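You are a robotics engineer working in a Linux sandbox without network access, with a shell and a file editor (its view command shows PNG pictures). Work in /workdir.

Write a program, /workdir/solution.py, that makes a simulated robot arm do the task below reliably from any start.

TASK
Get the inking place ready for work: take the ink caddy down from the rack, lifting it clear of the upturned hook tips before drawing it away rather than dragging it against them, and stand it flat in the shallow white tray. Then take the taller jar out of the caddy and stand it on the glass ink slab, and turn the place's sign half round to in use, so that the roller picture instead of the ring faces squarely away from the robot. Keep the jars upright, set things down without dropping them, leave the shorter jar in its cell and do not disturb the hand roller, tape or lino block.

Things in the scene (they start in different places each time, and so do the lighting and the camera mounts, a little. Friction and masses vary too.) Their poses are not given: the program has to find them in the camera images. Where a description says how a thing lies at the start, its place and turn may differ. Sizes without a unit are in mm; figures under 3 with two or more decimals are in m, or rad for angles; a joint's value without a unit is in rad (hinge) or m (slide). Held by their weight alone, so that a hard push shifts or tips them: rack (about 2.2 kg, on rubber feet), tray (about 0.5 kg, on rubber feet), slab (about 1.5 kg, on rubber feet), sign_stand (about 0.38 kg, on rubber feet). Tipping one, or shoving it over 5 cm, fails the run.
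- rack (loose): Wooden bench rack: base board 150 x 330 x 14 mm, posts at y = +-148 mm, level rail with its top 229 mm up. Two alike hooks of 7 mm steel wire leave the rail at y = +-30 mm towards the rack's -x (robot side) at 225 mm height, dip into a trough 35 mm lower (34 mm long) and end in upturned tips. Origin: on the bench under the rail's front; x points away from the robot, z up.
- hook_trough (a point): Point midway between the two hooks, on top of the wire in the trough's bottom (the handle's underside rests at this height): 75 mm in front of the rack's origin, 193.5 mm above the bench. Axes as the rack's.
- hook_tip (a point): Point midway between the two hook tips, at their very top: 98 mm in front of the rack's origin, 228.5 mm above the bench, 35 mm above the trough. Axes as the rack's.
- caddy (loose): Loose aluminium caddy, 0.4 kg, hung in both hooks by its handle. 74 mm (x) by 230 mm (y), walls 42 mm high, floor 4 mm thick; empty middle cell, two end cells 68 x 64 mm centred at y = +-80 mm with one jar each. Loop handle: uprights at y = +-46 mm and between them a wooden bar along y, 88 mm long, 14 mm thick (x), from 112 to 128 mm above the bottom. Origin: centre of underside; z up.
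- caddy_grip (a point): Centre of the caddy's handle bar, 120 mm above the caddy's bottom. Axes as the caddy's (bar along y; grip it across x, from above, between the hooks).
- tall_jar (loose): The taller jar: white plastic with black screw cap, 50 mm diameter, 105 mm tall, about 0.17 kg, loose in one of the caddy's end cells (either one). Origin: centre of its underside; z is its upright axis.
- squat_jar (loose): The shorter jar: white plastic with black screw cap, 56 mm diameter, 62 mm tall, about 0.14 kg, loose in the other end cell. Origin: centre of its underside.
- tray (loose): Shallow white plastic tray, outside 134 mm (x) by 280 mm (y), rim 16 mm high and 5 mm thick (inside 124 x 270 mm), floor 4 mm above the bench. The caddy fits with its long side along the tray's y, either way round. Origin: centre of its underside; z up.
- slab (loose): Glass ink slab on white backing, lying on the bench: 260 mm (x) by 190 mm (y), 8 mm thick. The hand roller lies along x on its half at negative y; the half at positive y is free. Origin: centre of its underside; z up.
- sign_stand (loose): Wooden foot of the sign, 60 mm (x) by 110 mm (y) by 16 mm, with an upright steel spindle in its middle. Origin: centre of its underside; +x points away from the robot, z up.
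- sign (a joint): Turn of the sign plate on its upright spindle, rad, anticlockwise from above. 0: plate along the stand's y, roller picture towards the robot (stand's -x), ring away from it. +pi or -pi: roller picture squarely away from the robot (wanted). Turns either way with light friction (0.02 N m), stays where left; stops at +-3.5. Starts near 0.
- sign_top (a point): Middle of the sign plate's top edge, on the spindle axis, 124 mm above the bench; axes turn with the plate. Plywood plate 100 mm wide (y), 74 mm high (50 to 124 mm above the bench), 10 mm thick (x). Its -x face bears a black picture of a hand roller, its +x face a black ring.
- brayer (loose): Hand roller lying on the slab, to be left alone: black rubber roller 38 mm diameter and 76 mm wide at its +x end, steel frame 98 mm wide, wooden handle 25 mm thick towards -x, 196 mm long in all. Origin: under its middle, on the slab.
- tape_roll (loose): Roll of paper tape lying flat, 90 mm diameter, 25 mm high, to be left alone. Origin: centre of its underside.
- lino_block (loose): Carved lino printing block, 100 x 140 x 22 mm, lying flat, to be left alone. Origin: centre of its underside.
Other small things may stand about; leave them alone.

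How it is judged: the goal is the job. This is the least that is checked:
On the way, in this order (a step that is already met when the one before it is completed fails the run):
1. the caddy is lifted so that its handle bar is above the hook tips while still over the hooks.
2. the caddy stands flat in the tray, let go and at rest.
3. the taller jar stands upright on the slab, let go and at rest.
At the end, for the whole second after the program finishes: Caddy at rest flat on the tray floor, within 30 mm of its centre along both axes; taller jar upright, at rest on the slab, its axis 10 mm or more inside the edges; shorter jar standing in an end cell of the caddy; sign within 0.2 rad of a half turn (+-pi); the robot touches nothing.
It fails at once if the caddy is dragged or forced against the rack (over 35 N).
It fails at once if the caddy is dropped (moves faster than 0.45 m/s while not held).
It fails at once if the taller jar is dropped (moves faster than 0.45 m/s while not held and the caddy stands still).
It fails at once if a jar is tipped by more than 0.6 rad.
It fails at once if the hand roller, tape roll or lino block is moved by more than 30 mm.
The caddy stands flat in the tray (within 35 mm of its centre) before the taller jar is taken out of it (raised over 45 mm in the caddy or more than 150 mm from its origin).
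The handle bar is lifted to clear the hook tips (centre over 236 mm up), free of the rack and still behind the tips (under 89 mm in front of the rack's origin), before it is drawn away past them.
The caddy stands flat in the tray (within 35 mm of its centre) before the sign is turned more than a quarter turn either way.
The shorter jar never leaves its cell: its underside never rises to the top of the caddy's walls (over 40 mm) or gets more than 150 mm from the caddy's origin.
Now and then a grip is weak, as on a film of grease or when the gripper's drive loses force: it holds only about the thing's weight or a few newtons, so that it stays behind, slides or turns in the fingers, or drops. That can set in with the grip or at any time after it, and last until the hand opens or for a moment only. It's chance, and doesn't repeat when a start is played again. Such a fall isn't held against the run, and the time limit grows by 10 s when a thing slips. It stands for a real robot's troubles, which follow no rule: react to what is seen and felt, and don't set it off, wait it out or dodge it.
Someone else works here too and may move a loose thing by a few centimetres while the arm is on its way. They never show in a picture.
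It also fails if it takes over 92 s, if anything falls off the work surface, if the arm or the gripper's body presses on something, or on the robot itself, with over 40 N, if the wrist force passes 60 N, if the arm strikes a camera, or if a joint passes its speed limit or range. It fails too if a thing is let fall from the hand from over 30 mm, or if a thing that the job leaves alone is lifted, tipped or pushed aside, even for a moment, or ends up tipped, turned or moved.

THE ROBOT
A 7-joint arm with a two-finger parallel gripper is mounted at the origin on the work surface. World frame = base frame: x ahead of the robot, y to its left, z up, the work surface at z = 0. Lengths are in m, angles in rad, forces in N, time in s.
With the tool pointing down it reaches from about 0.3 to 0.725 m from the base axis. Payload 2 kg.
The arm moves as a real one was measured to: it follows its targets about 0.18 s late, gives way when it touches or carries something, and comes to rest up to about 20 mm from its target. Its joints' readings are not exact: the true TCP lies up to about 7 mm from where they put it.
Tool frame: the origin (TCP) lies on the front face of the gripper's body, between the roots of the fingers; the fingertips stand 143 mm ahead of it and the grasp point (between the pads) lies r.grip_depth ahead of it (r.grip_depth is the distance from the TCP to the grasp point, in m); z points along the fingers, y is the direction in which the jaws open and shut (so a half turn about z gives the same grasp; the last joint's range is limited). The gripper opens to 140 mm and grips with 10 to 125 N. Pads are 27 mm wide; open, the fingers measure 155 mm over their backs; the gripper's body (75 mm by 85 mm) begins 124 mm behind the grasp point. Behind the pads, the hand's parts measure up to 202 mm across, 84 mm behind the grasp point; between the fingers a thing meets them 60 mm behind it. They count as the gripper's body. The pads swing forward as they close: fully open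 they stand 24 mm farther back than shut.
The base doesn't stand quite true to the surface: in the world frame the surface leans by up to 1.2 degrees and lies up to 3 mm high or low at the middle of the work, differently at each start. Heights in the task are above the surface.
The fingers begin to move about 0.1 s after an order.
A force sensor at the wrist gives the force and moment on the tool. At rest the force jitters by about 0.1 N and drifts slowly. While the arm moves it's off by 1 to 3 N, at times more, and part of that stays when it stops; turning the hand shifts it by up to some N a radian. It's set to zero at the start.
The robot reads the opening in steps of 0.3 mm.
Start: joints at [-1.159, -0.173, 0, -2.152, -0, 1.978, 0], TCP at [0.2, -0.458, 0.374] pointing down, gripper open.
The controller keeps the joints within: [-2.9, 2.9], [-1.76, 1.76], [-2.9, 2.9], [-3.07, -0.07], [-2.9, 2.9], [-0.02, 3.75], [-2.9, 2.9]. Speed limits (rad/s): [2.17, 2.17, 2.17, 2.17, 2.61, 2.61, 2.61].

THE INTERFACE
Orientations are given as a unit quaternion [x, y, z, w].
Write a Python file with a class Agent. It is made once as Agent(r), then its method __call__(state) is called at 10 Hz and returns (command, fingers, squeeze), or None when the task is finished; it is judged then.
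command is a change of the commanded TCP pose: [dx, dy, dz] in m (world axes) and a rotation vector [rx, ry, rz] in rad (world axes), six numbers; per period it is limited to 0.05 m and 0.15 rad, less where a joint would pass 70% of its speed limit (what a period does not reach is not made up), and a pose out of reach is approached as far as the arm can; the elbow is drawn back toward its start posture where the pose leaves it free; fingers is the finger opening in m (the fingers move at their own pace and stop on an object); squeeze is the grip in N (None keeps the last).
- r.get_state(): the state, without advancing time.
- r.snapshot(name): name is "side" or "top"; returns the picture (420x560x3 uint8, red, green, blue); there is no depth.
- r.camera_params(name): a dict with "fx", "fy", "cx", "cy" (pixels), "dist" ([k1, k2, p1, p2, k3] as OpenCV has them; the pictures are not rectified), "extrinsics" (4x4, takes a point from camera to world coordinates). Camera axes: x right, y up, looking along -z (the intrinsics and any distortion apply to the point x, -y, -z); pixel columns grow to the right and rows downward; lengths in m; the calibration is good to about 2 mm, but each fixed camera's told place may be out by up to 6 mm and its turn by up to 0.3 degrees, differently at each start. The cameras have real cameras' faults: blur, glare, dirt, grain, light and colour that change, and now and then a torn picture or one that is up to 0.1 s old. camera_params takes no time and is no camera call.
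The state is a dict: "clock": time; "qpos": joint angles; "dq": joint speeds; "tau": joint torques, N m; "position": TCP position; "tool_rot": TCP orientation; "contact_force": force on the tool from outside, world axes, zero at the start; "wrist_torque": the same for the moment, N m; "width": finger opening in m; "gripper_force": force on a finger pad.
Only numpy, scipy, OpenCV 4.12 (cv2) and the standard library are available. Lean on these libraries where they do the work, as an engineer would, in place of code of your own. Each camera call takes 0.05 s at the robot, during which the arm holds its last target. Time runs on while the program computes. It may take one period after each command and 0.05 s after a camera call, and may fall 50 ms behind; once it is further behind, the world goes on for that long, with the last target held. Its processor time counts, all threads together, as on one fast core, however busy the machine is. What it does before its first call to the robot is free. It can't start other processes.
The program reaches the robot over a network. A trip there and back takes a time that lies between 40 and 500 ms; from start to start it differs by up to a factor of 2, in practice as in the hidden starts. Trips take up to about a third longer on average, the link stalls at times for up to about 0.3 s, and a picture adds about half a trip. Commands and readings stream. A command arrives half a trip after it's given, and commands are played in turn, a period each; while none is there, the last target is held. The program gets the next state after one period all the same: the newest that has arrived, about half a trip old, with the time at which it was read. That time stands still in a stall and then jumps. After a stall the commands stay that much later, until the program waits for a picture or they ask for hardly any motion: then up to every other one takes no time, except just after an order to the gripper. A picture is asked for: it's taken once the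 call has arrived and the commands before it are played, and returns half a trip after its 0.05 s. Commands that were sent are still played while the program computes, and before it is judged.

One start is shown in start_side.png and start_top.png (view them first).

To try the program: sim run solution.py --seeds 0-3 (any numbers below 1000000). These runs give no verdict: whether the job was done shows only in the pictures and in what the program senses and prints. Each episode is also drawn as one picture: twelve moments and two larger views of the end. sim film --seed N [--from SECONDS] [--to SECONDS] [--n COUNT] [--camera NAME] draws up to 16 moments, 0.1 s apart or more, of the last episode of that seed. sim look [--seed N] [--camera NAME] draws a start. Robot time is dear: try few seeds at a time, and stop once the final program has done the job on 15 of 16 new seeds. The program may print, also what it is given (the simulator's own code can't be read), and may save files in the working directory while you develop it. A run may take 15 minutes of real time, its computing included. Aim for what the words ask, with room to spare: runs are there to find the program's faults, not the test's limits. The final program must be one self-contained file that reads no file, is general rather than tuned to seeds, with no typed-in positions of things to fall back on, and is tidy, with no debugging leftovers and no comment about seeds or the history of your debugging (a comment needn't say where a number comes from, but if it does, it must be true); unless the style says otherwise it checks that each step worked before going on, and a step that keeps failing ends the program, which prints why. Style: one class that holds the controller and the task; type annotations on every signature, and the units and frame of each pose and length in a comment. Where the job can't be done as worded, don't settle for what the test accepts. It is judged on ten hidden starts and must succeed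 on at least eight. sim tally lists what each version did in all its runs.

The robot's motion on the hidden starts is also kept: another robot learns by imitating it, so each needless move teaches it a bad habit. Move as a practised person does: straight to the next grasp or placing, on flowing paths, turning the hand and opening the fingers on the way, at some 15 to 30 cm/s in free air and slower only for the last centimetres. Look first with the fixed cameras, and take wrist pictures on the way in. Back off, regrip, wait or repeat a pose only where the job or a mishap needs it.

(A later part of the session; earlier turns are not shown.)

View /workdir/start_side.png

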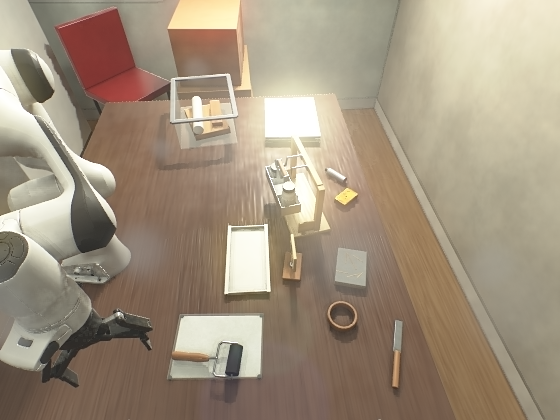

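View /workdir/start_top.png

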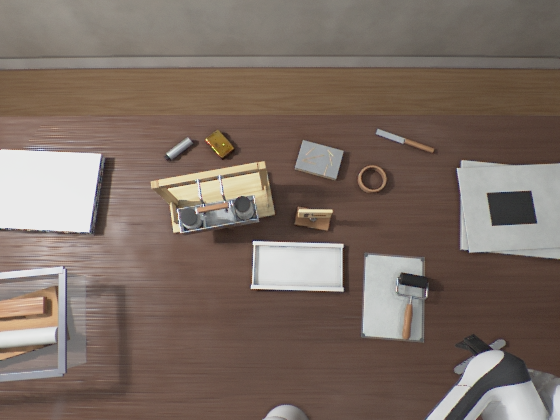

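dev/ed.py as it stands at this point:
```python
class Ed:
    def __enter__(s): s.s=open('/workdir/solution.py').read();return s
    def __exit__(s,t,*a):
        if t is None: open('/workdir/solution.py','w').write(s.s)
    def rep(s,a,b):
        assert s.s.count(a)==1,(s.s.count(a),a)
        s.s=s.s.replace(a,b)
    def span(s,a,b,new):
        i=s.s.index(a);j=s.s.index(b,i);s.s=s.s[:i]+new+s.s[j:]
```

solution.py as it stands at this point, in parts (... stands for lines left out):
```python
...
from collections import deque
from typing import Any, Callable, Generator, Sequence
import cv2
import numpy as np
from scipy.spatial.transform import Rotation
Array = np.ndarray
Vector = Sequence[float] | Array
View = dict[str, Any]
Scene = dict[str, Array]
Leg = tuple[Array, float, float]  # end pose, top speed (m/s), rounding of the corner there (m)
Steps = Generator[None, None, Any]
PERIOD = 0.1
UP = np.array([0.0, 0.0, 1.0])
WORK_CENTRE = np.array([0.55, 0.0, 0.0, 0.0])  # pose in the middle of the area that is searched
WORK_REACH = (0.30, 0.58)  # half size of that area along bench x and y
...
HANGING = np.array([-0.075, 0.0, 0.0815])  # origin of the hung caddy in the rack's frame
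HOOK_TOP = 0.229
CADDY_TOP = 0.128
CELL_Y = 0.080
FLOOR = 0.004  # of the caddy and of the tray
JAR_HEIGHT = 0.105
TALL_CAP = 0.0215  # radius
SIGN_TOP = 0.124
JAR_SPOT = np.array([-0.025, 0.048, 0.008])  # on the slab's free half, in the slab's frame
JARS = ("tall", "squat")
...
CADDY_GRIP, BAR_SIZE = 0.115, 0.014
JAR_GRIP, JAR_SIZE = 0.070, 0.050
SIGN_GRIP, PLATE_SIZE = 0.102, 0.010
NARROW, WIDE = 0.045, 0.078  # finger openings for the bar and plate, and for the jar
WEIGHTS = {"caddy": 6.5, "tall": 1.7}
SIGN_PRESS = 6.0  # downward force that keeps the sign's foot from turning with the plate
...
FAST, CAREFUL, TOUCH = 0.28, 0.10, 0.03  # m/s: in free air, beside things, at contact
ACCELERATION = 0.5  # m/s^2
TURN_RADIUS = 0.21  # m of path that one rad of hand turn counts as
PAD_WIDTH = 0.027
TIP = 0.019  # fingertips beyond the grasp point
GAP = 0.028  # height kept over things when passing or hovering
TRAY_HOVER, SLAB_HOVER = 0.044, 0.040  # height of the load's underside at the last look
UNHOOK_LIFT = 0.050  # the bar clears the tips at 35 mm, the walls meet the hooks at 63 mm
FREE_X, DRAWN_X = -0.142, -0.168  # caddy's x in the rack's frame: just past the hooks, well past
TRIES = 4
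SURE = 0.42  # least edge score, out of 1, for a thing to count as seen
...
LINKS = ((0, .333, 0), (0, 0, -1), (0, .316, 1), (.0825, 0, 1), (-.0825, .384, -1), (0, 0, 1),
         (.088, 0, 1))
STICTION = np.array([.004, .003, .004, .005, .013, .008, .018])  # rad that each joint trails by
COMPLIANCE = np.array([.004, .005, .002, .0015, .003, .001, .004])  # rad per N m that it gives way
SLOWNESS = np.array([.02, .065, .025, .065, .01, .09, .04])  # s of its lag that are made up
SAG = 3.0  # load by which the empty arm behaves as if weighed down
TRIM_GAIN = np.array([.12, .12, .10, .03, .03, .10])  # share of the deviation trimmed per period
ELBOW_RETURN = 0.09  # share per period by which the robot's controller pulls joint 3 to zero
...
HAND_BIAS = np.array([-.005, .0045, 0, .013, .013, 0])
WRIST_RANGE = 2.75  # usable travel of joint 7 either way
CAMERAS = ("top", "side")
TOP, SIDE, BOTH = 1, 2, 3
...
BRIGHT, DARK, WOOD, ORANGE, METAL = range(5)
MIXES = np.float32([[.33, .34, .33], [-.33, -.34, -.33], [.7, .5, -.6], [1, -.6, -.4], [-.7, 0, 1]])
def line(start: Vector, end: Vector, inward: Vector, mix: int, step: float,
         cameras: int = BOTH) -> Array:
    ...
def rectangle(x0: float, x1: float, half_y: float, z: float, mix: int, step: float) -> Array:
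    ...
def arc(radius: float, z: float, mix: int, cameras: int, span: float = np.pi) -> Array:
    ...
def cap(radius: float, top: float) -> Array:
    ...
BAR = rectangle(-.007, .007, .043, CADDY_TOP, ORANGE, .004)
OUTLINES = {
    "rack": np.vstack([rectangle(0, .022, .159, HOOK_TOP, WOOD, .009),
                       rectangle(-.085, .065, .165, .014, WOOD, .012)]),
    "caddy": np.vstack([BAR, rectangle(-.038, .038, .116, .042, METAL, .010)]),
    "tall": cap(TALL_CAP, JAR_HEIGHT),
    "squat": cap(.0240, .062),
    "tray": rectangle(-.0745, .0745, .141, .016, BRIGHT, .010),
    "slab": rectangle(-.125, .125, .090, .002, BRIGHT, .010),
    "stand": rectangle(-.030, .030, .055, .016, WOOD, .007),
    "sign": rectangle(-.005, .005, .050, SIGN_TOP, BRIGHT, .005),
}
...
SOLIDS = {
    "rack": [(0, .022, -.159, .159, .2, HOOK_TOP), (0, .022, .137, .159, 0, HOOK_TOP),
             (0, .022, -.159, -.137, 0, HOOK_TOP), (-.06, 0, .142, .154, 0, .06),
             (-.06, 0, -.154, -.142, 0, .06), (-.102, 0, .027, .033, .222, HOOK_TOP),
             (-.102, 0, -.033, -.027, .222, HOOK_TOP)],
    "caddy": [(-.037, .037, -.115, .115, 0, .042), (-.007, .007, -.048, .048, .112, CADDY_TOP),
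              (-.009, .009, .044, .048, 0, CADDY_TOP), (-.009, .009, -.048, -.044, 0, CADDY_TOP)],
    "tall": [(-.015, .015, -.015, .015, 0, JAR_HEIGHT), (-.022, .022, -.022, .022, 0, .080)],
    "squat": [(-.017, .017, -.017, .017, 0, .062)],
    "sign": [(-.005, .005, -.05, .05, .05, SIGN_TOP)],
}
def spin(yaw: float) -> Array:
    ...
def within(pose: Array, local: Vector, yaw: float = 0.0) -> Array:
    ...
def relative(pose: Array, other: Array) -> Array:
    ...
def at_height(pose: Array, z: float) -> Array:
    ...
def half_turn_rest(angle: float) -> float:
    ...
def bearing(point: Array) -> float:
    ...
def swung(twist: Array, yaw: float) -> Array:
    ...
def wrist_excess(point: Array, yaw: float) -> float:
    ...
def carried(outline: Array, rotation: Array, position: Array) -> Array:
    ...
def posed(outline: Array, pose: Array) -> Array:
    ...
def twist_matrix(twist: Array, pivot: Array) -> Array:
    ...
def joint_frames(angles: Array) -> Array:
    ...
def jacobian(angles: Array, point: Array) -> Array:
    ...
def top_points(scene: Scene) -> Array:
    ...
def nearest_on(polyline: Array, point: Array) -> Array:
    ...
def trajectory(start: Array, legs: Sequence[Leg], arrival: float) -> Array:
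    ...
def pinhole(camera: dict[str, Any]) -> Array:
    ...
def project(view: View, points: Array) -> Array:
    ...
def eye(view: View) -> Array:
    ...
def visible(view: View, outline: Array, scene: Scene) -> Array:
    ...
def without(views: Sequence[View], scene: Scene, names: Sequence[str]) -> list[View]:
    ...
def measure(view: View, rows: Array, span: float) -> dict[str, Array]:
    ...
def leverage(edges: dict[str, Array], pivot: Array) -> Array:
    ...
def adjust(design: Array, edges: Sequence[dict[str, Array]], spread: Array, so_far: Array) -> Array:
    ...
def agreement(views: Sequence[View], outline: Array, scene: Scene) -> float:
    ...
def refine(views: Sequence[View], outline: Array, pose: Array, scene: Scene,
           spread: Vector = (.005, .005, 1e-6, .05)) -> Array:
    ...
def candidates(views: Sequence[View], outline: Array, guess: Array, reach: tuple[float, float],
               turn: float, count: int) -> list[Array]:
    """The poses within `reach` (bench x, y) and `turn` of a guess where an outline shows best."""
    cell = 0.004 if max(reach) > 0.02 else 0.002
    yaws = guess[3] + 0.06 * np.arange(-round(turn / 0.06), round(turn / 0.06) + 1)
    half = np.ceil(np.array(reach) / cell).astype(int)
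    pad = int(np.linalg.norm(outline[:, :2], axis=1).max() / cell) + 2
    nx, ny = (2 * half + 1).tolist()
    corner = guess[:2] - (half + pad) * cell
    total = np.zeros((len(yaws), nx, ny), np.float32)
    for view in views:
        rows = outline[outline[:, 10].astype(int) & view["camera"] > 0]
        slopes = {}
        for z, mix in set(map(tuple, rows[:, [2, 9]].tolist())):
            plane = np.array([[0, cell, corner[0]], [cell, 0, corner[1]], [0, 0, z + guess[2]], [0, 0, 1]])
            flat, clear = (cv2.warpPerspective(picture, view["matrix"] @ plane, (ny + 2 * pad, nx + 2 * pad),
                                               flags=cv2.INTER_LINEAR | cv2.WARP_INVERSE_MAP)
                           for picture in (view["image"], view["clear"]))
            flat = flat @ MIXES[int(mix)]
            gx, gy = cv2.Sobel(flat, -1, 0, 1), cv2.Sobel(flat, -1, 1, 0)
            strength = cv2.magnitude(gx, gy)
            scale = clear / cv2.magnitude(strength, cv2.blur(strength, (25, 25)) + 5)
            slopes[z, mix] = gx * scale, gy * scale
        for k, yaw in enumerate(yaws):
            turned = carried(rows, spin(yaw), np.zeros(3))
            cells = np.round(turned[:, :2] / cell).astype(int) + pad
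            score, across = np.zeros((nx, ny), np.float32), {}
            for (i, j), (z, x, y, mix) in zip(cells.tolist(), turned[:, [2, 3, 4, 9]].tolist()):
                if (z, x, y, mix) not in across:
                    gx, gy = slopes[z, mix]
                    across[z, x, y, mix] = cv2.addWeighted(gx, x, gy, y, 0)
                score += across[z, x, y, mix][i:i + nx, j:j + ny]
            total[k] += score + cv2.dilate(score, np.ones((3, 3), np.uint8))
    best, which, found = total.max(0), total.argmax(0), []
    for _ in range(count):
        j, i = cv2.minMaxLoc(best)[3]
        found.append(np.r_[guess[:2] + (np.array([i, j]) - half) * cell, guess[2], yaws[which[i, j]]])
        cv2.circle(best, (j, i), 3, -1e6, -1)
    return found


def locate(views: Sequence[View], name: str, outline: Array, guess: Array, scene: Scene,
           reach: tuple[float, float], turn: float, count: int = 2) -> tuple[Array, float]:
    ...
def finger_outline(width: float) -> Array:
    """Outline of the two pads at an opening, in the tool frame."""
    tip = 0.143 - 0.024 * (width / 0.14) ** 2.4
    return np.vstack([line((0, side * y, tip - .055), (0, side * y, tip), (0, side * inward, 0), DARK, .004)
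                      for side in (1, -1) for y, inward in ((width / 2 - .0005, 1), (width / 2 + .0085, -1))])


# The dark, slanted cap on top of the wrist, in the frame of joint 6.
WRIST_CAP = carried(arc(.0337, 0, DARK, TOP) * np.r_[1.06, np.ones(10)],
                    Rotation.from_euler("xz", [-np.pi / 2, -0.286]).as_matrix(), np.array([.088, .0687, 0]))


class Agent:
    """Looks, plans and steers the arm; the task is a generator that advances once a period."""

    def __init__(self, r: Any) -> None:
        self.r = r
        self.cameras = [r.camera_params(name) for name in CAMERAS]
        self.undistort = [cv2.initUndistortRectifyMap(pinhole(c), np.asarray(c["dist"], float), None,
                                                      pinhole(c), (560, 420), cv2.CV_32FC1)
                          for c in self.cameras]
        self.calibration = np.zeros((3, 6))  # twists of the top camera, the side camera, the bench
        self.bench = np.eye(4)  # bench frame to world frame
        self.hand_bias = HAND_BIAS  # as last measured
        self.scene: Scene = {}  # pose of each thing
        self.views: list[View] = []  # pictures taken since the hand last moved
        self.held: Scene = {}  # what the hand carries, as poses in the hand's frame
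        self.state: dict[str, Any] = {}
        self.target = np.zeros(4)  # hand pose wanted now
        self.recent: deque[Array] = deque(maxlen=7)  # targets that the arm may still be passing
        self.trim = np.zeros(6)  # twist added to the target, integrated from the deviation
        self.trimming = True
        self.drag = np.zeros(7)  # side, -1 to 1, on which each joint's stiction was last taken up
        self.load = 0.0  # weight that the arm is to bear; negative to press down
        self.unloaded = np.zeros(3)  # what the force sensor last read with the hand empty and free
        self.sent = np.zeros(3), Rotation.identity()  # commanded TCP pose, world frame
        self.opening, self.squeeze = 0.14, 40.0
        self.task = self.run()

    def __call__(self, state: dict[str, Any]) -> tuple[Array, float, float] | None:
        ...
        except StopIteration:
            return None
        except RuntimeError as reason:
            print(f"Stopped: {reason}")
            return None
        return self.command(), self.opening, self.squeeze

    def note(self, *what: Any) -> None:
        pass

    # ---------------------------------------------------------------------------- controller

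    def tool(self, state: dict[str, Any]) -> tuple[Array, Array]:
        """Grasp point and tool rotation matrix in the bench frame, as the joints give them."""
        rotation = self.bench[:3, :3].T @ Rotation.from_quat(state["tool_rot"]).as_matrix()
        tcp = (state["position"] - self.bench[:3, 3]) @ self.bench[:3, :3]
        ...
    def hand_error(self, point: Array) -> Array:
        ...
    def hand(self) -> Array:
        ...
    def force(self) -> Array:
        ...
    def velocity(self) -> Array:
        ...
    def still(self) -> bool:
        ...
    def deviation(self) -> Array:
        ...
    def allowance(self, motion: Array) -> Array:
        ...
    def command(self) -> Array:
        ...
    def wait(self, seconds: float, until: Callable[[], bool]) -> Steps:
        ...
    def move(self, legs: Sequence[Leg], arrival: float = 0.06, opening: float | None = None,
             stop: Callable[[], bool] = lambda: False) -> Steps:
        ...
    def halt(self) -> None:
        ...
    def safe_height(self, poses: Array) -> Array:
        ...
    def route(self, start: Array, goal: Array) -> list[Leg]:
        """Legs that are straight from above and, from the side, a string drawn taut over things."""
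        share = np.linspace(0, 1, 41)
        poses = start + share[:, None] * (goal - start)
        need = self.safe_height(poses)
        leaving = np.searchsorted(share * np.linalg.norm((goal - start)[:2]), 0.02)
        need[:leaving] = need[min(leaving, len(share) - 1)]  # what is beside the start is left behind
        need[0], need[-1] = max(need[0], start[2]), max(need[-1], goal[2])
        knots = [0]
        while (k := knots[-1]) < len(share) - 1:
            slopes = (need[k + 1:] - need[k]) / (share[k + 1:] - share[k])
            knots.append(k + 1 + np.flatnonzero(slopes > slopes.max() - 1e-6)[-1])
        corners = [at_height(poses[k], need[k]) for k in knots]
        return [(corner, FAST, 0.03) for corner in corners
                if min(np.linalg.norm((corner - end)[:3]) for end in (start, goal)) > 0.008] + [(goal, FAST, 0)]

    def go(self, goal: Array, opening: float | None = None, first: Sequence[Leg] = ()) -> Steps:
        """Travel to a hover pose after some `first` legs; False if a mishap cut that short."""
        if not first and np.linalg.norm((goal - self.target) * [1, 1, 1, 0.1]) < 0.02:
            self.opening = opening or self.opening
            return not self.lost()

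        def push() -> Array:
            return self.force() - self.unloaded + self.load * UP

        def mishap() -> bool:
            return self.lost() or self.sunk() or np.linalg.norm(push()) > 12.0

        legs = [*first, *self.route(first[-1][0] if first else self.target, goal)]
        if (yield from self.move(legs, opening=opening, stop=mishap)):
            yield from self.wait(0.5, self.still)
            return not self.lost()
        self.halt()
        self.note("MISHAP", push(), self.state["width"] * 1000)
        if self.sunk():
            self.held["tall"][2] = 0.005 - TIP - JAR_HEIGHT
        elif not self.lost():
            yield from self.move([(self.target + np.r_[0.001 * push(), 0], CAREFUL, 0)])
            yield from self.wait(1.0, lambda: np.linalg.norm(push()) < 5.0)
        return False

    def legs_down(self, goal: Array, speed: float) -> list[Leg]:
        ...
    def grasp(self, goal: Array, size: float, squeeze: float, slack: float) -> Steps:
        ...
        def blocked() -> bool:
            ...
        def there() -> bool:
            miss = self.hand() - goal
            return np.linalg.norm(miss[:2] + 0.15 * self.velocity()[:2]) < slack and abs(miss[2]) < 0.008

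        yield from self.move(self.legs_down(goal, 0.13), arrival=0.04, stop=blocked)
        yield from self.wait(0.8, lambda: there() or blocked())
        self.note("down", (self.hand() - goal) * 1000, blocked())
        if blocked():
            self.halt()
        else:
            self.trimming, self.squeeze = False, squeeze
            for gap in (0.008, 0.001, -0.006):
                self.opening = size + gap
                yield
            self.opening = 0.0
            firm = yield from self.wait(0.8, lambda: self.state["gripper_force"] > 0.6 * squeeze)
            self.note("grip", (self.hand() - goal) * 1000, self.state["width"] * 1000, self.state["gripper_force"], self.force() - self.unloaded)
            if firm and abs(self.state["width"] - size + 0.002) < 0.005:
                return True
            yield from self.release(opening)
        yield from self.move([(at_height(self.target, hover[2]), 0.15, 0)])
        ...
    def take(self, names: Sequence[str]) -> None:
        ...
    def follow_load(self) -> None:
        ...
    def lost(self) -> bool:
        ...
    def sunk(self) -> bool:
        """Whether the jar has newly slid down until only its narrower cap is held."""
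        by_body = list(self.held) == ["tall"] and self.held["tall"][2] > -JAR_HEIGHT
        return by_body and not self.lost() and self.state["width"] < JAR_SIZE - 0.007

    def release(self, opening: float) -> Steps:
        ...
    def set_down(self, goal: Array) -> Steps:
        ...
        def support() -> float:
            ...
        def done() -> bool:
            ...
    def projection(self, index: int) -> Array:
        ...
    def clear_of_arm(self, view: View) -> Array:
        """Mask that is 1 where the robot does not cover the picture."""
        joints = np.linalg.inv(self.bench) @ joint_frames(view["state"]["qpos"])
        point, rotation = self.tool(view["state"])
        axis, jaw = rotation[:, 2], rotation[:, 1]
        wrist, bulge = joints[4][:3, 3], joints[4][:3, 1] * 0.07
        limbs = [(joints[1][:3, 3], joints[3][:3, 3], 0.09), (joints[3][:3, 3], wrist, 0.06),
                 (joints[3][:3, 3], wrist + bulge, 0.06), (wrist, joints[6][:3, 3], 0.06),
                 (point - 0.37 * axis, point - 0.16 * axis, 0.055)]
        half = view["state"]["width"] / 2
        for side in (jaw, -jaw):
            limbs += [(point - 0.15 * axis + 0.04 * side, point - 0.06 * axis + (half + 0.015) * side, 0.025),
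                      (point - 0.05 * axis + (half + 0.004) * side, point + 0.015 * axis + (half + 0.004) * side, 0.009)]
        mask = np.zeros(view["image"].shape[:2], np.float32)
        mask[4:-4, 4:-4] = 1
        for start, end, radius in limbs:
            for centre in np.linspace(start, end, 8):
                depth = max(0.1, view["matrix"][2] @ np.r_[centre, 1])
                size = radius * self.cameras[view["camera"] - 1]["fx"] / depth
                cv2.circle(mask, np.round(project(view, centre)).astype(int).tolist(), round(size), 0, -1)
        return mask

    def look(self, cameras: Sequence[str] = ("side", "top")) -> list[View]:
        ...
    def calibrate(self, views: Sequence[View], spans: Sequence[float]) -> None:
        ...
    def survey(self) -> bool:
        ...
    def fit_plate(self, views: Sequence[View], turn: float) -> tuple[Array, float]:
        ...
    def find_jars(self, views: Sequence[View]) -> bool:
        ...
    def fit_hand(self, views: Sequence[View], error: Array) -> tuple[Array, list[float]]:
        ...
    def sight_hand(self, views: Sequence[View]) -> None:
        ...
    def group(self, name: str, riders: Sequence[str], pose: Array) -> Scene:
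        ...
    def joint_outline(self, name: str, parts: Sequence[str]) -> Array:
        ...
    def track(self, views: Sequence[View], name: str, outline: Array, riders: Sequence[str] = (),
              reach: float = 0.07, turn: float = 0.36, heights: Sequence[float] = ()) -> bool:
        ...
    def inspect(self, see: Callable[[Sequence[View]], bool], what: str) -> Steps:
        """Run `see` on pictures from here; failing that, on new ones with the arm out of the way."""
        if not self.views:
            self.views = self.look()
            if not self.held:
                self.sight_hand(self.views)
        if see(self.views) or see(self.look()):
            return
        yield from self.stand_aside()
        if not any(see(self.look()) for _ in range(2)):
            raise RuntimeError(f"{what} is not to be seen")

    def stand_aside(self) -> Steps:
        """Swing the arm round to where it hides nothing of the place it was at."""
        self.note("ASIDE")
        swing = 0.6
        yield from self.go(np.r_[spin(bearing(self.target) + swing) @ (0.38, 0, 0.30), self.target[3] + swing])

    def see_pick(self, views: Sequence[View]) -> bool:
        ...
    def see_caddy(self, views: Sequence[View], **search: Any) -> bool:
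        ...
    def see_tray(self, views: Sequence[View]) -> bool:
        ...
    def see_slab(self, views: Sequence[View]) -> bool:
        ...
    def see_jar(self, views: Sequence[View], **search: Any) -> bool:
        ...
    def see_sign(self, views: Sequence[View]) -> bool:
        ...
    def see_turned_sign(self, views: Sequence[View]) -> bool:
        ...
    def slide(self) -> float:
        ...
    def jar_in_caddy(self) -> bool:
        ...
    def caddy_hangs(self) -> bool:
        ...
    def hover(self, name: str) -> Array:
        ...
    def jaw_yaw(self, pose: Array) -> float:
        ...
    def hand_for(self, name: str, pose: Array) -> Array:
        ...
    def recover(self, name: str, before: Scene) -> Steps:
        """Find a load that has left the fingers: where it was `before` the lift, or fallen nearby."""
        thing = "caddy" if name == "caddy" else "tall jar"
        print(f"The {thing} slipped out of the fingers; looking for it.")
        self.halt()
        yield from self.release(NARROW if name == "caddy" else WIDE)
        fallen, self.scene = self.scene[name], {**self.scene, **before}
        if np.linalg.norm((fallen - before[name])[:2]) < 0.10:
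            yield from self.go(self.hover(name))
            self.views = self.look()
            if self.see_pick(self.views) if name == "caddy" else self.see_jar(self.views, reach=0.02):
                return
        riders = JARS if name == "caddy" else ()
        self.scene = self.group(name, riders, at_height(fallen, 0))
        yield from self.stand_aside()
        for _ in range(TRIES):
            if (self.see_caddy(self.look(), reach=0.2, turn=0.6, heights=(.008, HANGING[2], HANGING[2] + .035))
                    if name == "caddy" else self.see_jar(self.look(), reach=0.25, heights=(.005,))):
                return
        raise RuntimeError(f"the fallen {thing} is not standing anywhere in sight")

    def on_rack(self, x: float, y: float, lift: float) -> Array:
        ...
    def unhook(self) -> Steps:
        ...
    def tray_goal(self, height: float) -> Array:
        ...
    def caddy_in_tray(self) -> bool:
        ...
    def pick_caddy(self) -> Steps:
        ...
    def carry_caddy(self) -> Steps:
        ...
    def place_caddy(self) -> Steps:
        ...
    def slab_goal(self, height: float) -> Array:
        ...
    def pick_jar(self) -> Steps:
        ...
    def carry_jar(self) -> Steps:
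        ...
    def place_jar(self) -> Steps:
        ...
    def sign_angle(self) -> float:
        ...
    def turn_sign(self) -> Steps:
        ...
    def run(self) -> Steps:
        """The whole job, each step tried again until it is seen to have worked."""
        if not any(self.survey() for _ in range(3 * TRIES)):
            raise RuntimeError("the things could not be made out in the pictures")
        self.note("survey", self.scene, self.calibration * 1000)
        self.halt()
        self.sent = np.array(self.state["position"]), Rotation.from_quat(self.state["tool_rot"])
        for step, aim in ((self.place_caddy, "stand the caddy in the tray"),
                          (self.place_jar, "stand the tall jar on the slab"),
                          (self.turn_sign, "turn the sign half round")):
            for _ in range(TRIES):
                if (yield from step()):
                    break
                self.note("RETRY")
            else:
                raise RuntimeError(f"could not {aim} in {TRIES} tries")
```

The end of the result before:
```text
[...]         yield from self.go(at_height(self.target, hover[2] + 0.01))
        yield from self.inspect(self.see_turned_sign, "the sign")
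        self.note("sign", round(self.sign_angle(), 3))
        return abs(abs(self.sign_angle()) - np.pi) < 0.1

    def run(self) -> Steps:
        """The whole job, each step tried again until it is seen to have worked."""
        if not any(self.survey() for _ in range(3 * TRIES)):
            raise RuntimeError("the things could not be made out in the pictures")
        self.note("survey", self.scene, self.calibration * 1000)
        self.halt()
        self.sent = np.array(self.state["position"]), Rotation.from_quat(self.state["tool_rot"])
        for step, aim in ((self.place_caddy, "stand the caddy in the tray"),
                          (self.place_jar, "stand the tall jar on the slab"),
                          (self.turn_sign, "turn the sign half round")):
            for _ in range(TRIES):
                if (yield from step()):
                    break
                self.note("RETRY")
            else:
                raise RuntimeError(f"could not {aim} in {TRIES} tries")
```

```bash
cd /workdir && cp solution.py dev/with_notes.py && python3 - <<'E'
import pickle,glob,numpy as np,os
for f in sorted(glob.glob('data/r_*.pkl'),key=os.path.getmtime)[-20:]:
    L=pickle.load(open(f,'rb'))['log']
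    w=[(l['st']['width'],l['st']['gripper_force']) for l in L if l['out'] and l['out'][1]==0 and l['out'][2]==40 and l['st']['gripper_force']>24]
    w=np.array(w); print(f,len(w),(w[:,0].min()*1e3).round(1),(w[:,0].max()*1e3).round(1),w[:,1].min().round(1)) if len(w) else print(f)
E
awk 'length>110' solution.py | wc -l; awk 'length>100' solution.py | wc -l; python3 -m pyflakes solution.py 2>&1 | head
```

```text
data/r_339436.pkl 39 46.9 46.9 39.7
data/r_358975.pkl 37 48.2 48.2 39.8
data/r_347828.pkl 39 47.9 47.9 39.9
data/r_362755.pkl 35 47.9 47.9 39.9
data/r_325705.pkl 45 47.9 47.9 39.8
data/r_351457.pkl 43 47.5 47.5 39.8
data/r_396758.pkl 33 48.2 48.2 39.9
data/r_357550.pkl 42 47.9 47.9 39.8
data/r_382068.pkl 36 47.9 47.9 39.9
data/r_395810.pkl 34 47.9 47.9 39.9
data/r_337745.pkl 37 47.9 47.9 39.8
data/r_369081.pkl 36 47.9 47.9 39.8
data/r_343504.pkl 33 47.5 47.5 39.8
data/r_360124.pkl 30 47.9 47.9 39.9
data/r_373279.pkl 35 47.5 47.5 39.9
data/r_355953.pkl 44 47.9 47.9 39.7
data/r_359758.pkl 49 47.5 47.5 39.9
data/r_390629.pkl 43 47.5 47.9 39.8
data/r_343743.pkl 46 42.1 47.5 39.9
data/r_339856.pkl 31 47.5 47.9 39.7
10
50
```

```bash
cd /workdir && python3 - <<'E'
import sys,re; sys.path.insert(0,'dev')
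from ed import Ed
with Ed() as e:
    e.rep('''    def note(self, *what: Any) -> None:
        pass

''','')
    e.s=re.sub(r'^ *self\.note\(.*\)\n','',e.s,flags=re.M)
    e.rep('JAR_SIZE - 0.007','JAR_SIZE - 0.005')
    e.rep('''            if firm and abs(self.state["width"] - size + 0.002) < 0.005:
                return True
''','''            if firm and abs(self.state["width"] - size + 0.002) < 0.005:
                yield from self.wait(0.2, lambda: not blocked())  # the jolt of closing dies away
                return True
''')
    e.rep('''            return not self.lost()
        self.halt()
        if self.sunk():
            self.held["tall"][2] = 0.005 - TIP - JAR_HEIGHT
        elif not self.lost():
            yield from self.move([(self.target + np.r_[0.001 * push(), 0], CAREFUL, 0)])
            yield from self.wait(1.0, lambda: np.linalg.norm(push()) < 5.0)
        return False
''','''            return not self.lost()
        if self.sunk():
            print("The tall jar slid down in the fingers; carrying it by its cap.")
            self.held["tall"][2] = 0.005 - TIP - JAR_HEIGHT
        elif not self.lost():
            print("Something was in the way; backing off.")
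            self.halt()
            yield from self.move([(self.target + np.r_[0.001 * push(), 0], CAREFUL, 0)])
            yield from self.wait(1.0, lambda: np.linalg.norm(push()) < 5.0)
        return False
''')
    e.rep('''looking for it.")
        self.halt()
''','''looking for it.")
        self.follow_load()
''')
    e.rep('''        swing = 0.6
        yield from self.go(np.r_[spin(bearing(self.target) + swing) @ (0.38, 0, 0.30), self.target[3] + swing])
''','''        print("Moving the arm aside for a better view.")
        swing = 0.6
        point = spin(bearing(self.target) + swing) @ (0.38, 0, 0.30)
        yield from self.go(np.r_[point, self.target[3] + swing])
''')
    e.span('''        for step, aim in ((self.place_caddy''','''in {TRIES} tries")''','''        for step, aim in ((self.place_caddy, "stand the caddy in the tray"),
                          (self.place_jar, "stand the tall jar on the slab"),
                          (self.turn_sign, "turn the sign half round")):
            for _ in range(TRIES):
                if (yield from step()):
                    break
                print(f"A try to {aim} did not work.")
            else:
                raise RuntimeError(f"could not {aim} ''')
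    e.s=e.s.rstrip('\n')+'''
        caddy = 1000 * relative(self.scene["tray"], self.scene["caddy"])
        jar = 1000 * relative(self.scene["slab"], self.scene["tall"])
        print(f"Done: caddy at ({caddy[0]:.0f}, {caddy[1]:.0f}) mm in the tray, tall jar at "
              f"({jar[0]:.0f}, {jar[1]:.0f}) mm on the slab, sign at {self.sign_angle():.2f} rad.")
'''
E
grep -n note solution.py; awk 'length>105 {print FILENAME":"FNR": "$0}' solution.py; tail -25 solution.py
```

```text
solution.py:232:             x, y = np.meshgrid(*(np.linspace(a, b, int((b - a) / 0.025) + 2) for a, b in ((x0, x1), (y0, y1))))
solution.py:259:         limits += [np.full(len(share), speed), np.linspace(speed, legs[min(k, len(legs) - 1)][1], len(share))]
solution.py:398:             plane = np.array([[0, cell, corner[0]], [cell, 0, corner[1]], [0, 0, z + guess[2]], [0, 0, 1]])
solution.py:399:             flat, clear = (cv2.warpPerspective(picture, view["matrix"] @ plane, (ny + 2 * pad, nx + 2 * pad),
solution.py:439:     return np.vstack([line((0, side * y, tip - .055), (0, side * y, tip), (0, side * inward, 0), DARK, .004)
solution.py:440:                       for side in (1, -1) for y, inward in ((width / 2 - .0005, 1), (width / 2 + .0085, -1))])
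solution.py:445:                     Rotation.from_euler("xz", [-np.pi / 2, -0.286]).as_matrix(), np.array([.088, .0687, 0]))
solution.py:619:                 if min(np.linalg.norm((corner - end)[:3]) for end in (start, goal)) > 0.008] + [(goal, FAST, 0)]
solution.py:746:             limbs += [(point - 0.15 * axis + 0.04 * side, point - 0.06 * axis + (half + 0.015) * side, 0.025),
solution.py:747:                       (point - 0.05 * axis + (half + 0.004) * side, point + 0.015 * axis + (half + 0.004) * side, 0.009)]
solution.py:754:                 cv2.circle(mask, np.round(project(view, centre)).astype(int).tolist(), round(size), 0, -1)
solution.py:810:         scene["sign"] = scene["stand"] = locate(rest, "sign", whole, WORK_CENTRE, scene, WORK_REACH, 0.9, 5)[0]
solution.py:812:         scene["stand"] = locate(views, "stand", OUTLINES["stand"], scene["stand"], scene, (0.004, 0.004), 0.4, 1)[0]
solution.py:867:         error, scores = max((self.fit_hand(views, start) for start in starts), key=lambda fit: sum(fit[1]))
solution.py:895:             fits.append((agreement(views, posed(outline, pose), scene) + 0.08 * (start is before), scene))
solution.py:971:             fit = refine(views, outline, start, self.group("caddy", JARS, start), (.004, 1e-6, .004, .02))
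solution.py:981:         return bool(np.all(np.abs(relative(self.scene["caddy"], self.scene["tall"])[:3]) < (.03, .11, .03)))
solution.py:1026:             if (self.see_caddy(self.look(), reach=0.2, turn=0.6, heights=(.008, HANGING[2], HANGING[2] + .035))
solution.py:1102:                     if self.see_tray(self.look()) and self.caddy_in_tray():  # it hung low, not on the rim
solution.py:1124:         yield from self.inspect(lambda views: self.see_tray(views) and self.see_caddy(views), "the caddy")
solution.py:1136:             yield from self.inspect(self.see_caddy if self.jar_in_caddy() else self.see_jar, "the tall jar")
solution.py:1170:         yield from self.inspect(lambda views: self.see_slab(views) and self.see_jar(views), "the tall jar")
solution.py:1171:         return bool(np.all(np.abs(relative(self.scene["slab"], self.scene["tall"])[:2]) < (0.105, 0.070)))
        yield from self.release(NARROW)
        self.scene["sign"] = self.scene["sign"] + [0, 0, 0, self.hand()[3] - hover[3] - play]
        yield from self.go(at_height(self.target, hover[2] + 0.01))
        yield from self.inspect(self.see_turned_sign, "the sign")
        return abs(abs(self.sign_angle()) - np.pi) < 0.1

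    def run(self) -> Steps:
        """The whole job, each step tried again until it is seen to have worked."""
        if not any(self.survey() for _ in range(3 * TRIES)):
            raise RuntimeError("the things could not be made out in the pictures")
        self.halt()
        self.sent = np.array(self.state["position"]), Rotation.from_quat(self.state["tool_rot"])
        for step, aim in ((self.place_caddy, "stand the caddy in the tray"),
                          (self.place_jar, "stand the tall jar on the slab"),
                          (self.turn_sign, "turn the sign half round")):
            for _ in range(TRIES):
                if (yield from step()):
                    break
                print(f"A try to {aim} did not work.")
            else:
                raise RuntimeError(f"could not {aim} in {TRIES} tries")
        caddy = 1000 * relative(self.scene["tray"], self.scene["caddy"])
        jar = 1000 * relative(self.scene["slab"], self.scene["tall"])
        print(f"Done: caddy at ({caddy[0]:.0f}, {caddy[1]:.0f}) mm in the tray, tall jar at "
              f"({jar[0]:.0f}, {jar[1]:.0f}) mm on the slab, sign at {self.sign_angle():.2f} rad.")
```

```bash
cd /workdir && awk 'length>100 {print FNR": "$0}' solution.py
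```

```text
101:         [line((x, -half_y, z), (x, half_y, z), (n, 0, 0), mix, step) for x, n in ((x0, 1), (x1, -1))]
214:         frame = frame @ [[c, -s, 0, a], [s * ca, c * ca, -sa, -sa * d], [s * sa, c * sa, ca, ca * d],
232:             x, y = np.meshgrid(*(np.linspace(a, b, int((b - a) / 0.025) + 2) for a, b in ((x0, x1), (y0, y1))))
259:         limits += [np.full(len(share), speed), np.linspace(speed, legs[min(k, len(legs) - 1)][1], len(share))]
328:     motion = np.stack([project(view, points + 1e-4 * axis) - pixels for axis in np.eye(3)], 2) / 1e-4
334:     colours = cv2.remap(view["image"], grid, None, cv2.INTER_LINEAR, borderMode=cv2.BORDER_REPLICATE)
398:             plane = np.array([[0, cell, corner[0]], [cell, 0, corner[1]], [0, 0, z + guess[2]], [0, 0, 1]])
399:             flat, clear = (cv2.warpPerspective(picture, view["matrix"] @ plane, (ny + 2 * pad, nx + 2 * pad),
420:         found.append(np.r_[guess[:2] + (np.array([i, j]) - half) * cell, guess[2], yaws[which[i, j]]])
439:     return np.vstack([line((0, side * y, tip - .055), (0, side * y, tip), (0, side * inward, 0), DARK, .004)
440:                       for side in (1, -1) for y, inward in ((width / 2 - .0005, 1), (width / 2 + .0085, -1))])
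445:                     Rotation.from_euler("xz", [-np.pi / 2, -0.286]).as_matrix(), np.array([.088, .0687, 0]))
454:         self.undistort = [cv2.initUndistortRectifyMap(pinhole(c), np.asarray(c["dist"], float), None,
518:         """Twist from the hand to the path that it is following, less what it is about to make up."""
545:             trim = (trim + TRIM_GAIN / (1 + (speed / 0.10) ** 2) * self.deviation()).clip(-limit, limit)
597:         tops = top_points({name: pose for name, pose in self.scene.items() if name not in self.held})
611:         need[:leaving] = need[min(leaving, len(share) - 1)]  # what is beside the start is left behind
619:                 if min(np.linalg.norm((corner - end)[:3]) for end in (start, goal)) > 0.008] + [(goal, FAST, 0)]
661:             return np.linalg.norm(miss[:2] + 0.15 * self.velocity()[:2]) < slack and abs(miss[2]) < 0.008
746:             limbs += [(point - 0.15 * axis + 0.04 * side, point - 0.06 * axis + (half + 0.015) * side, 0.025),
747:                       (point - 0.05 * axis + (half + 0.004) * side, point + 0.015 * axis + (half + 0.004) * side, 0.009)]
754:                 cv2.circle(mask, np.round(project(view, centre)).astype(int).tolist(), round(size), 0, -1)
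788:                         block[:, 18 + 3 * k:21 + 3 * k] = leverage(edges[-1], pose[:3])[:, [0, 1, 5]]
810:         scene["sign"] = scene["stand"] = locate(rest, "sign", whole, WORK_CENTRE, scene, WORK_REACH, 0.9, 5)[0]
812:         scene["stand"] = locate(views, "stand", OUTLINES["stand"], scene["stand"], scene, (0.004, 0.004), 0.4, 1)[0]
867:         error, scores = max((self.fit_hand(views, start) for start in starts), key=lambda fit: sum(fit[1]))
884:         """Follow a thing that may have been shifted, or have fallen to one of some bench `heights`."""
895:             fits.append((agreement(views, posed(outline, pose), scene) + 0.08 * (start is before), scene))
902:         """Run `see` on pictures from here; failing that, on new ones with the arm out of the way."""
960:         if score < SURE or abs(plate[3] - self.scene["sign"][3]) < 0.15:  # the jaws gauge it more finely
971:             fit = refine(views, outline, start, self.group("caddy", JARS, start), (.004, 1e-6, .004, .02))
981:         return bool(np.all(np.abs(relative(self.scene["caddy"], self.scene["tall"])[:3]) < (.03, .11, .03)))
1002:         yaws = self.target[3] + half_turn_rest(pose[3] - self.target[3]) + np.array([0, np.pi, -np.pi])
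1011:         """Find a load that has left the fingers: where it was `before` the lift, or fallen nearby."""
1020:             if self.see_pick(self.views) if name == "caddy" else self.see_jar(self.views, reach=0.02):
1026:             if (self.see_caddy(self.look(), reach=0.2, turn=0.6, heights=(.008, HANGING[2], HANGING[2] + .035))
1032:         """Hand pose that holds the caddy at x, y in the rack's frame, `lift` above where it hangs."""
1038:         x = HANGING[0] - 0.002 if x < -0.06 else x  # mid-trough, unless it fell on the hooks' shanks
1082:         self.scene = self.group("caddy", JARS, within(self.hand(), (0, y, z), yaw - half_turn_rest(yaw)))
1102:                     if self.see_tray(self.look()) and self.caddy_in_tray():  # it hung low, not on the rim
1124:         yield from self.inspect(lambda views: self.see_tray(views) and self.see_caddy(views), "the caddy")
1136:             yield from self.inspect(self.see_caddy if self.jar_in_caddy() else self.see_jar, "the tall jar")
1170:         yield from self.inspect(lambda views: self.see_slab(views) and self.see_jar(views), "the tall jar")
1171:         return bool(np.all(np.abs(relative(self.scene["slab"], self.scene["tall"])[:2]) < (0.105, 0.070)))
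```

```bash
cd /workdir && cp solution.py dev/before_wrap.py && python3 - <<'E'
import sys; sys.path.insert(0,'dev')
from ed import Ed
with Ed() as e:
    r=e.rep
    e.span('''    return np.vstack(
        [line((x, -half_y''','''

def arc(''','''    ends = [line((x, -half_y, z), (x, half_y, z), (n, 0, 0), mix, step)
            for x, n in ((x0, 1), (x1, -1))]
    sides = [line((x0, -n * half_y, z), (x1, -n * half_y, z), (0, n, 0), mix, step)
             for n in (1, -1)]
    return np.vstack(ends + sides)
''')
    r('''[[c, -s, 0, a], [s * ca, c * ca, -sa, -sa * d], [s * sa, c * sa, ca, ca * d],
                         [0, 0, 0, 1]]''','''[[c, -s, 0, a], [s * ca, c * ca, -sa, -sa * d],
                         [s * sa, c * sa, ca, ca * d], [0, 0, 0, 1]]''')
    r('''int((b - a) / 0.025) + 2) for a, b''','''int((b - a) / 0.025) + 2)
                                 for a, b''')
    r('''        limits += [np.full(len(share), speed), np.linspace(speed, legs[min(k, len(legs) - 1)][1], len(share))]''',
      '''        next_speed = legs[min(k, len(legs) - 1)][1]
        limits += [np.full(len(share), speed), np.linspace(speed, next_speed, len(share))]''')
    r('''np.stack([project(view, points + 1e-4 * axis) - pixels for axis in np.eye(3)], 2) / 1e-4''',
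      '''np.stack([project(view, points + step) - pixels for step in 1e-4 * np.eye(3)], 2) / 1e-4''')
    r('''    motion = np.stack([project(view, points + step) - pixels for step in 1e-4 * np.eye(3)], 2) / 1e-4''',
      '''    motion = np.stack([(project(view, points + 1e-4 * axis) - pixels) / 1e-4
                       for axis in np.eye(3)], 2)''')
    r('''cv2.INTER_LINEAR, borderMode=''','''cv2.INTER_LINEAR,
                        borderMode=''')
    e.span('''            plane = np.array([[0, cell''','''            flat = flat @ MIXES''','''            warp = view["matrix"] @ [[0, cell, corner[0]], [cell, 0, corner[1]],
                                     [0, 0, z + guess[2]], [0, 0, 1]]
            flat, clear = (cv2.warpPerspective(picture, warp, (ny + 2 * pad, nx + 2 * pad),
                                               flags=cv2.INTER_LINEAR | cv2.WARP_INVERSE_MAP)
                           for picture in (view["image"], view["clear"]))
''')
    r('''        found.append(np.r_[guess[:2] + (np.array([i, j]) - half) * cell, guess[2], yaws[which[i, j]]])''',
      '''        place = guess[:2] + (np.array([i, j]) - half) * cell
        found.append(np.r_[place, guess[2], yaws[which[i, j]]])''')
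    e.span('''    return np.vstack([line((0, side * y, tip''','''

# The dark, slanted''','''    faces = ((width / 2 - .0005, 1), (width / 2 + .0085, -1))
    return np.vstack([line((0, n * y, tip - .055), (0, n * y, tip), (0, n * inward, 0), DARK, .004)
                      for n in (1, -1) for y, inward in faces])
''')
    r('''.as_matrix(), np.array([.088, .0687, 0]))''','''.as_matrix(),
                    np.array([.088, .0687, 0]))''')
    e.span('''        self.undistort = [''','''        self.calibration = np''','''        self.undistort = [cv2.initUndistortRectifyMap(pinhole(c), np.asarray(c["dist"], float),
                                                      None, pinhole(c), (560, 420), cv2.CV_32FC1)
                          for c in self.cameras]
''')
    r('Twist from the hand to the path that it is following, less what it is about to make up.','Twist from the hand to the path it is following, less what it is about to make up.')
    r('''            trim = (trim + TRIM_GAIN / (1 + (speed / 0.10) ** 2) * self.deviation()).clip(-limit, limit)''',
      '''            gain = TRIM_GAIN / (1 + (speed / 0.10) ** 2)
            trim = (trim + gain * self.deviation()).clip(-limit, limit)''')
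    r('''top_points({name: pose for name, pose in self.scene.items() if name not in self.held})''','''top_points({name: self.scene[name] for name in self.scene if name not in self.held})''')
    r('''  # what is beside the start is left behind''','''  # leave what is beside the start''')
    e.span('''        corners = [at_height(poses[k], need[k]) for k in knots]''','''
    def go(''','''        corners = [at_height(poses[k], need[k]) for k in knots]
        legs = [(corner, FAST, 0.03) for corner in corners
                if min(np.linalg.norm((corner - end)[:3]) for end in (start, goal)) > 0.008]
        return [*legs, (goal, FAST, 0)]
''')
    r('''            return np.linalg.norm(miss[:2] + 0.15 * self.velocity()[:2]) < slack and abs(miss[2]) < 0.008''',
      '''            aside = np.linalg.norm(miss[:2] + 0.15 * self.velocity()[:2])
            return aside < slack and abs(miss[2]) < 0.008''')
    e.span('''            limbs += [(point - 0.15''','''        mask = np.zeros(view''','''            root, knuckle = point - 0.15 * axis + 0.04 * side, point - 0.06 * axis + half * side
            pad = point + (half + 0.004) * side
            limbs += [(root, knuckle + 0.015 * side, 0.025),
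                      (pad - 0.05 * axis, pad + 0.015 * axis, 0.009)]
''')
    r('''                cv2.circle(mask, np.round(project(view, centre)).astype(int).tolist(), round(size), 0, -1)''',
      '''                pixel = np.round(project(view, centre)).astype(int).tolist()
                cv2.circle(mask, pixel, round(size), 0, -1)''')
    r('''                        block[:, 18 + 3 * k:21 + 3 * k] = leverage(edges[-1], pose[:3])[:, [0, 1, 5]]''',
      '''                        own = leverage(edges[-1], pose[:3])
                        block[:, 18 + 3 * k:21 + 3 * k] = own[:, [0, 1, 5]]''')
    r('''        scene["sign"] = scene["stand"] = locate(rest, "sign", whole, WORK_CENTRE, scene, WORK_REACH, 0.9, 5)[0]''',
      '''        scene["sign"] = locate(rest, "sign", whole, WORK_CENTRE, scene, WORK_REACH, 0.9, 5)[0]
        scene["stand"] = scene["sign"]''')
    r('''OUTLINES["stand"], scene["stand"], scene, (0.004''','''OUTLINES["stand"], scene["stand"],
                                scene, (0.004''')
    r('''        error, scores = max((self.fit_hand(views, start) for start in starts), key=lambda fit: sum(fit[1]))''',
      '''        fits = [self.fit_hand(views, start) for start in starts]
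        error, scores = max(fits, key=lambda fit: sum(fit[1]))''')
    r('Follow a thing that may have been shifted, or have fallen to one of some bench `heights`.','Follow a thing that may have been shifted, or have fallen to one of the bench `heights`.')
    r('Follow a thing that may have been shifted, or have fallen to one of the bench `heights`.','Follow a thing that may have been shifted, or have fallen to given bench `heights`.')
    r('''            fits.append((agreement(views, posed(outline, pose), scene) + 0.08 * (start is before), scene))''',
      '''            favour = 0.08 if start is before else 0.0
            fits.append((agreement(views, posed(outline, pose), scene) + favour, scene))''')
    r('Run `see` on pictures from here; failing that, on new ones with the arm out of the way.','Run `see` on pictures from here; failing that, on new ones with the arm aside.')
    r('''        if score < SURE or abs(plate[3] - self.scene["sign"][3]) < 0.15:  # the jaws gauge it more finely
''','''        # The jaws gauge the plate's turn more finely; the pictures overrule only a plain error.
        if score < SURE or abs(plate[3] - self.scene["sign"][3]) < 0.15:
''')
    r('''self.group("caddy", JARS, start), (.004, 1e-6''','''self.group("caddy", JARS, start),
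                         (.004, 1e-6''')
    r('''        return bool(np.all(np.abs(relative(self.scene["caddy"], self.scene["tall"])[:3]) < (.03, .11, .03)))''',
      '''        offset = relative(self.scene["caddy"], self.scene["tall"])[:3]
        return bool(np.all(np.abs(offset) < (.03, .11, .03)))''')
    r('''        yaws = self.target[3] + half_turn_rest(pose[3] - self.target[3]) + np.array([0, np.pi, -np.pi])
        return min(yaws, key=lambda yaw: abs(wrist_excess(pose, yaw)))''','''        near = self.target[3] + half_turn_rest(pose[3] - self.target[3])
        return min(near, near + np.pi, near - np.pi, key=lambda yaw: abs(wrist_excess(pose, yaw)))''')
    r('Find a load that has left the fingers: where it was `before` the lift, or fallen nearby.','Find a load that has left the fingers: where it was `before` the lift, or fallen.')
    r('''            self.views = self.look()
            if self.see_pick(self.views) if name == "caddy" else self.see_jar(self.views, reach=0.02):''','''            views = self.views = self.look()
            if self.see_pick(views) if name == "caddy" else self.see_jar(views, reach=0.02):''')
    e.span('''        for _ in range(TRIES):
            if (self.see_caddy(self.look(), reach=0.2''','''        raise RuntimeError(f"the fallen''','''        heights = (.008, HANGING[2], HANGING[2] + .035)  # on the bench, in the hooks, on their shanks
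        for _ in range(TRIES):
            views = self.look()
            if (self.see_caddy(views, reach=0.2, turn=0.6, heights=heights) if name == "caddy"
                    else self.see_jar(views, reach=0.25, heights=(.005,))):
                return
''')
    r('# on the bench, in the hooks, on their shanks','# on the bench, in the hooks, on top')
    r('''Hand pose that holds the caddy at x, y in the rack's frame, `lift` above where it hangs.''','''Hand pose that holds the caddy at x, y in the rack's frame, `lift` above its rest.''')
    r("# mid-trough, unless it fell on the hooks' shanks","# mid-trough, unless it lies on the shanks")
    r('''        self.scene = self.group("caddy", JARS, within(self.hand(), (0, y, z), yaw - half_turn_rest(yaw)))''',
      '''        gripped = within(self.hand(), (0, y, z), yaw - half_turn_rest(yaw))
        self.scene = self.group("caddy", JARS, gripped)''')
    r('''                    if self.see_tray(self.look()) and self.caddy_in_tray():  # it hung low, not on the rim
''','''                    # It touched early: either it hung low in the fingers or it is on the rim.
                    if self.see_tray(self.look()) and self.caddy_in_tray():
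''')
    r('''self.see_caddy(views), "the caddy")''','''self.see_caddy(views),
                                "the caddy")''')
    r('''            yield from self.inspect(self.see_caddy if self.jar_in_caddy() else self.see_jar, "the tall jar")''',
      '''            see = self.see_caddy if self.jar_in_caddy() else self.see_jar
            yield from self.inspect(see, "the tall jar")''')
    r('''self.see_jar(views), "the tall jar")
        return bool(np.all(np.abs(relative(self.scene["slab"], self.scene["tall"])[:2]) < (0.105, 0.070)))''','''self.see_jar(views),
                                "the tall jar")
        offset = relative(self.scene["slab"], self.scene["tall"])[:2]
        return bool(np.all(np.abs(offset) < (0.105, 0.070)))''')
E
awk 'length>100 {print FNR": "$0}' solution.py; python3 - <<'E'
import ast
s=open('/workdir/solution.py').read();t=ast.parse(s)
for n in ast.walk(t):
    if isinstance(n,ast.FunctionDef):
        a=n.args
        if n.returns is None or any(x.annotation is None for x in a.args+a.kwonlyargs+[k for k in (a.vararg,a.kwarg) if k] if x.arg!='self'): print('unannotated',n.name)
import re,collections
c=collections.Counter(re.findall(r'[A-Za-z_]\w*',s))
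names={n.name for n in ast.walk(t) if isinstance(n,ast.FunctionDef)}|{n.id for n in ast.walk(t) if isinstance(n,ast.Name) and isinstance(n.ctx,ast.Store)}
print([n for n in names if c[n]<2])
E
cat dev/t15.py
```

```text
['__call__', '__init__']
from t6 import *
from multiprocessing import Pool
D=load()
def job(i):
    d=D[i];a=S.Agent(R(d,0));N=[];a.note=lambda *w:N.extend(w[1:]);t=time.process_time();ok=a.survey();t=time.process_time()-t
    V=a.look();sc=a.scene;A=np.array([[S.agreement([v],S.posed(S.OUTLINES[n],sc[n]),sc) for v in V] for n in sc])
    im=V[1]['image'].astype('u1')
    for n,p in sc.items():
        for q in S.project(V[1],S.visible(V[1],S.posed(S.OUTLINES[n],p),sc)[:,:3]): cv2.circle(im,np.round(q).astype(int).tolist(),0,(0,255,0),-1)
    cv2.putText(im,str(i),(90,140),0,.7,(255,255,0),2)
    return ok,'%d %s %.2f jar %.2f/%.2f '%(i,ok,t,N[0],N[1])+' '.join('%s %.2f/%.2f'%(n,*x) for n,x in zip(sc,A))+' %s'%(S.relative(sc['rack'],sc['caddy'])*1e3),A,im[115:385,80:460],sc,N[0]-N[1],V[0]['image'].astype('u1')[115:385,100:480]
O=Pool(4).map(job,range(len(D)))
bad=[o for o in O if not o[0] or o[2][:6].mean(1).min()<.58 or o[5]<.6]
for o in bad:print(o[1])
print(len(O),sum(o[0] for o in O),np.mean([o[2] for o in O],0).T*100)
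if bad:save('z1',grid([x for o in bad[:15] for x in (o[3],o[6])],6))
pickle.dump([o[4] for o in O],open('scenes.pkl','wb'))
for n in('rack','tray','slab','stand'):P=np.array([o[4][n] for o in O if o[0]]);print(n,P.min(0)*1e3,P.max(0)*1e3)
```

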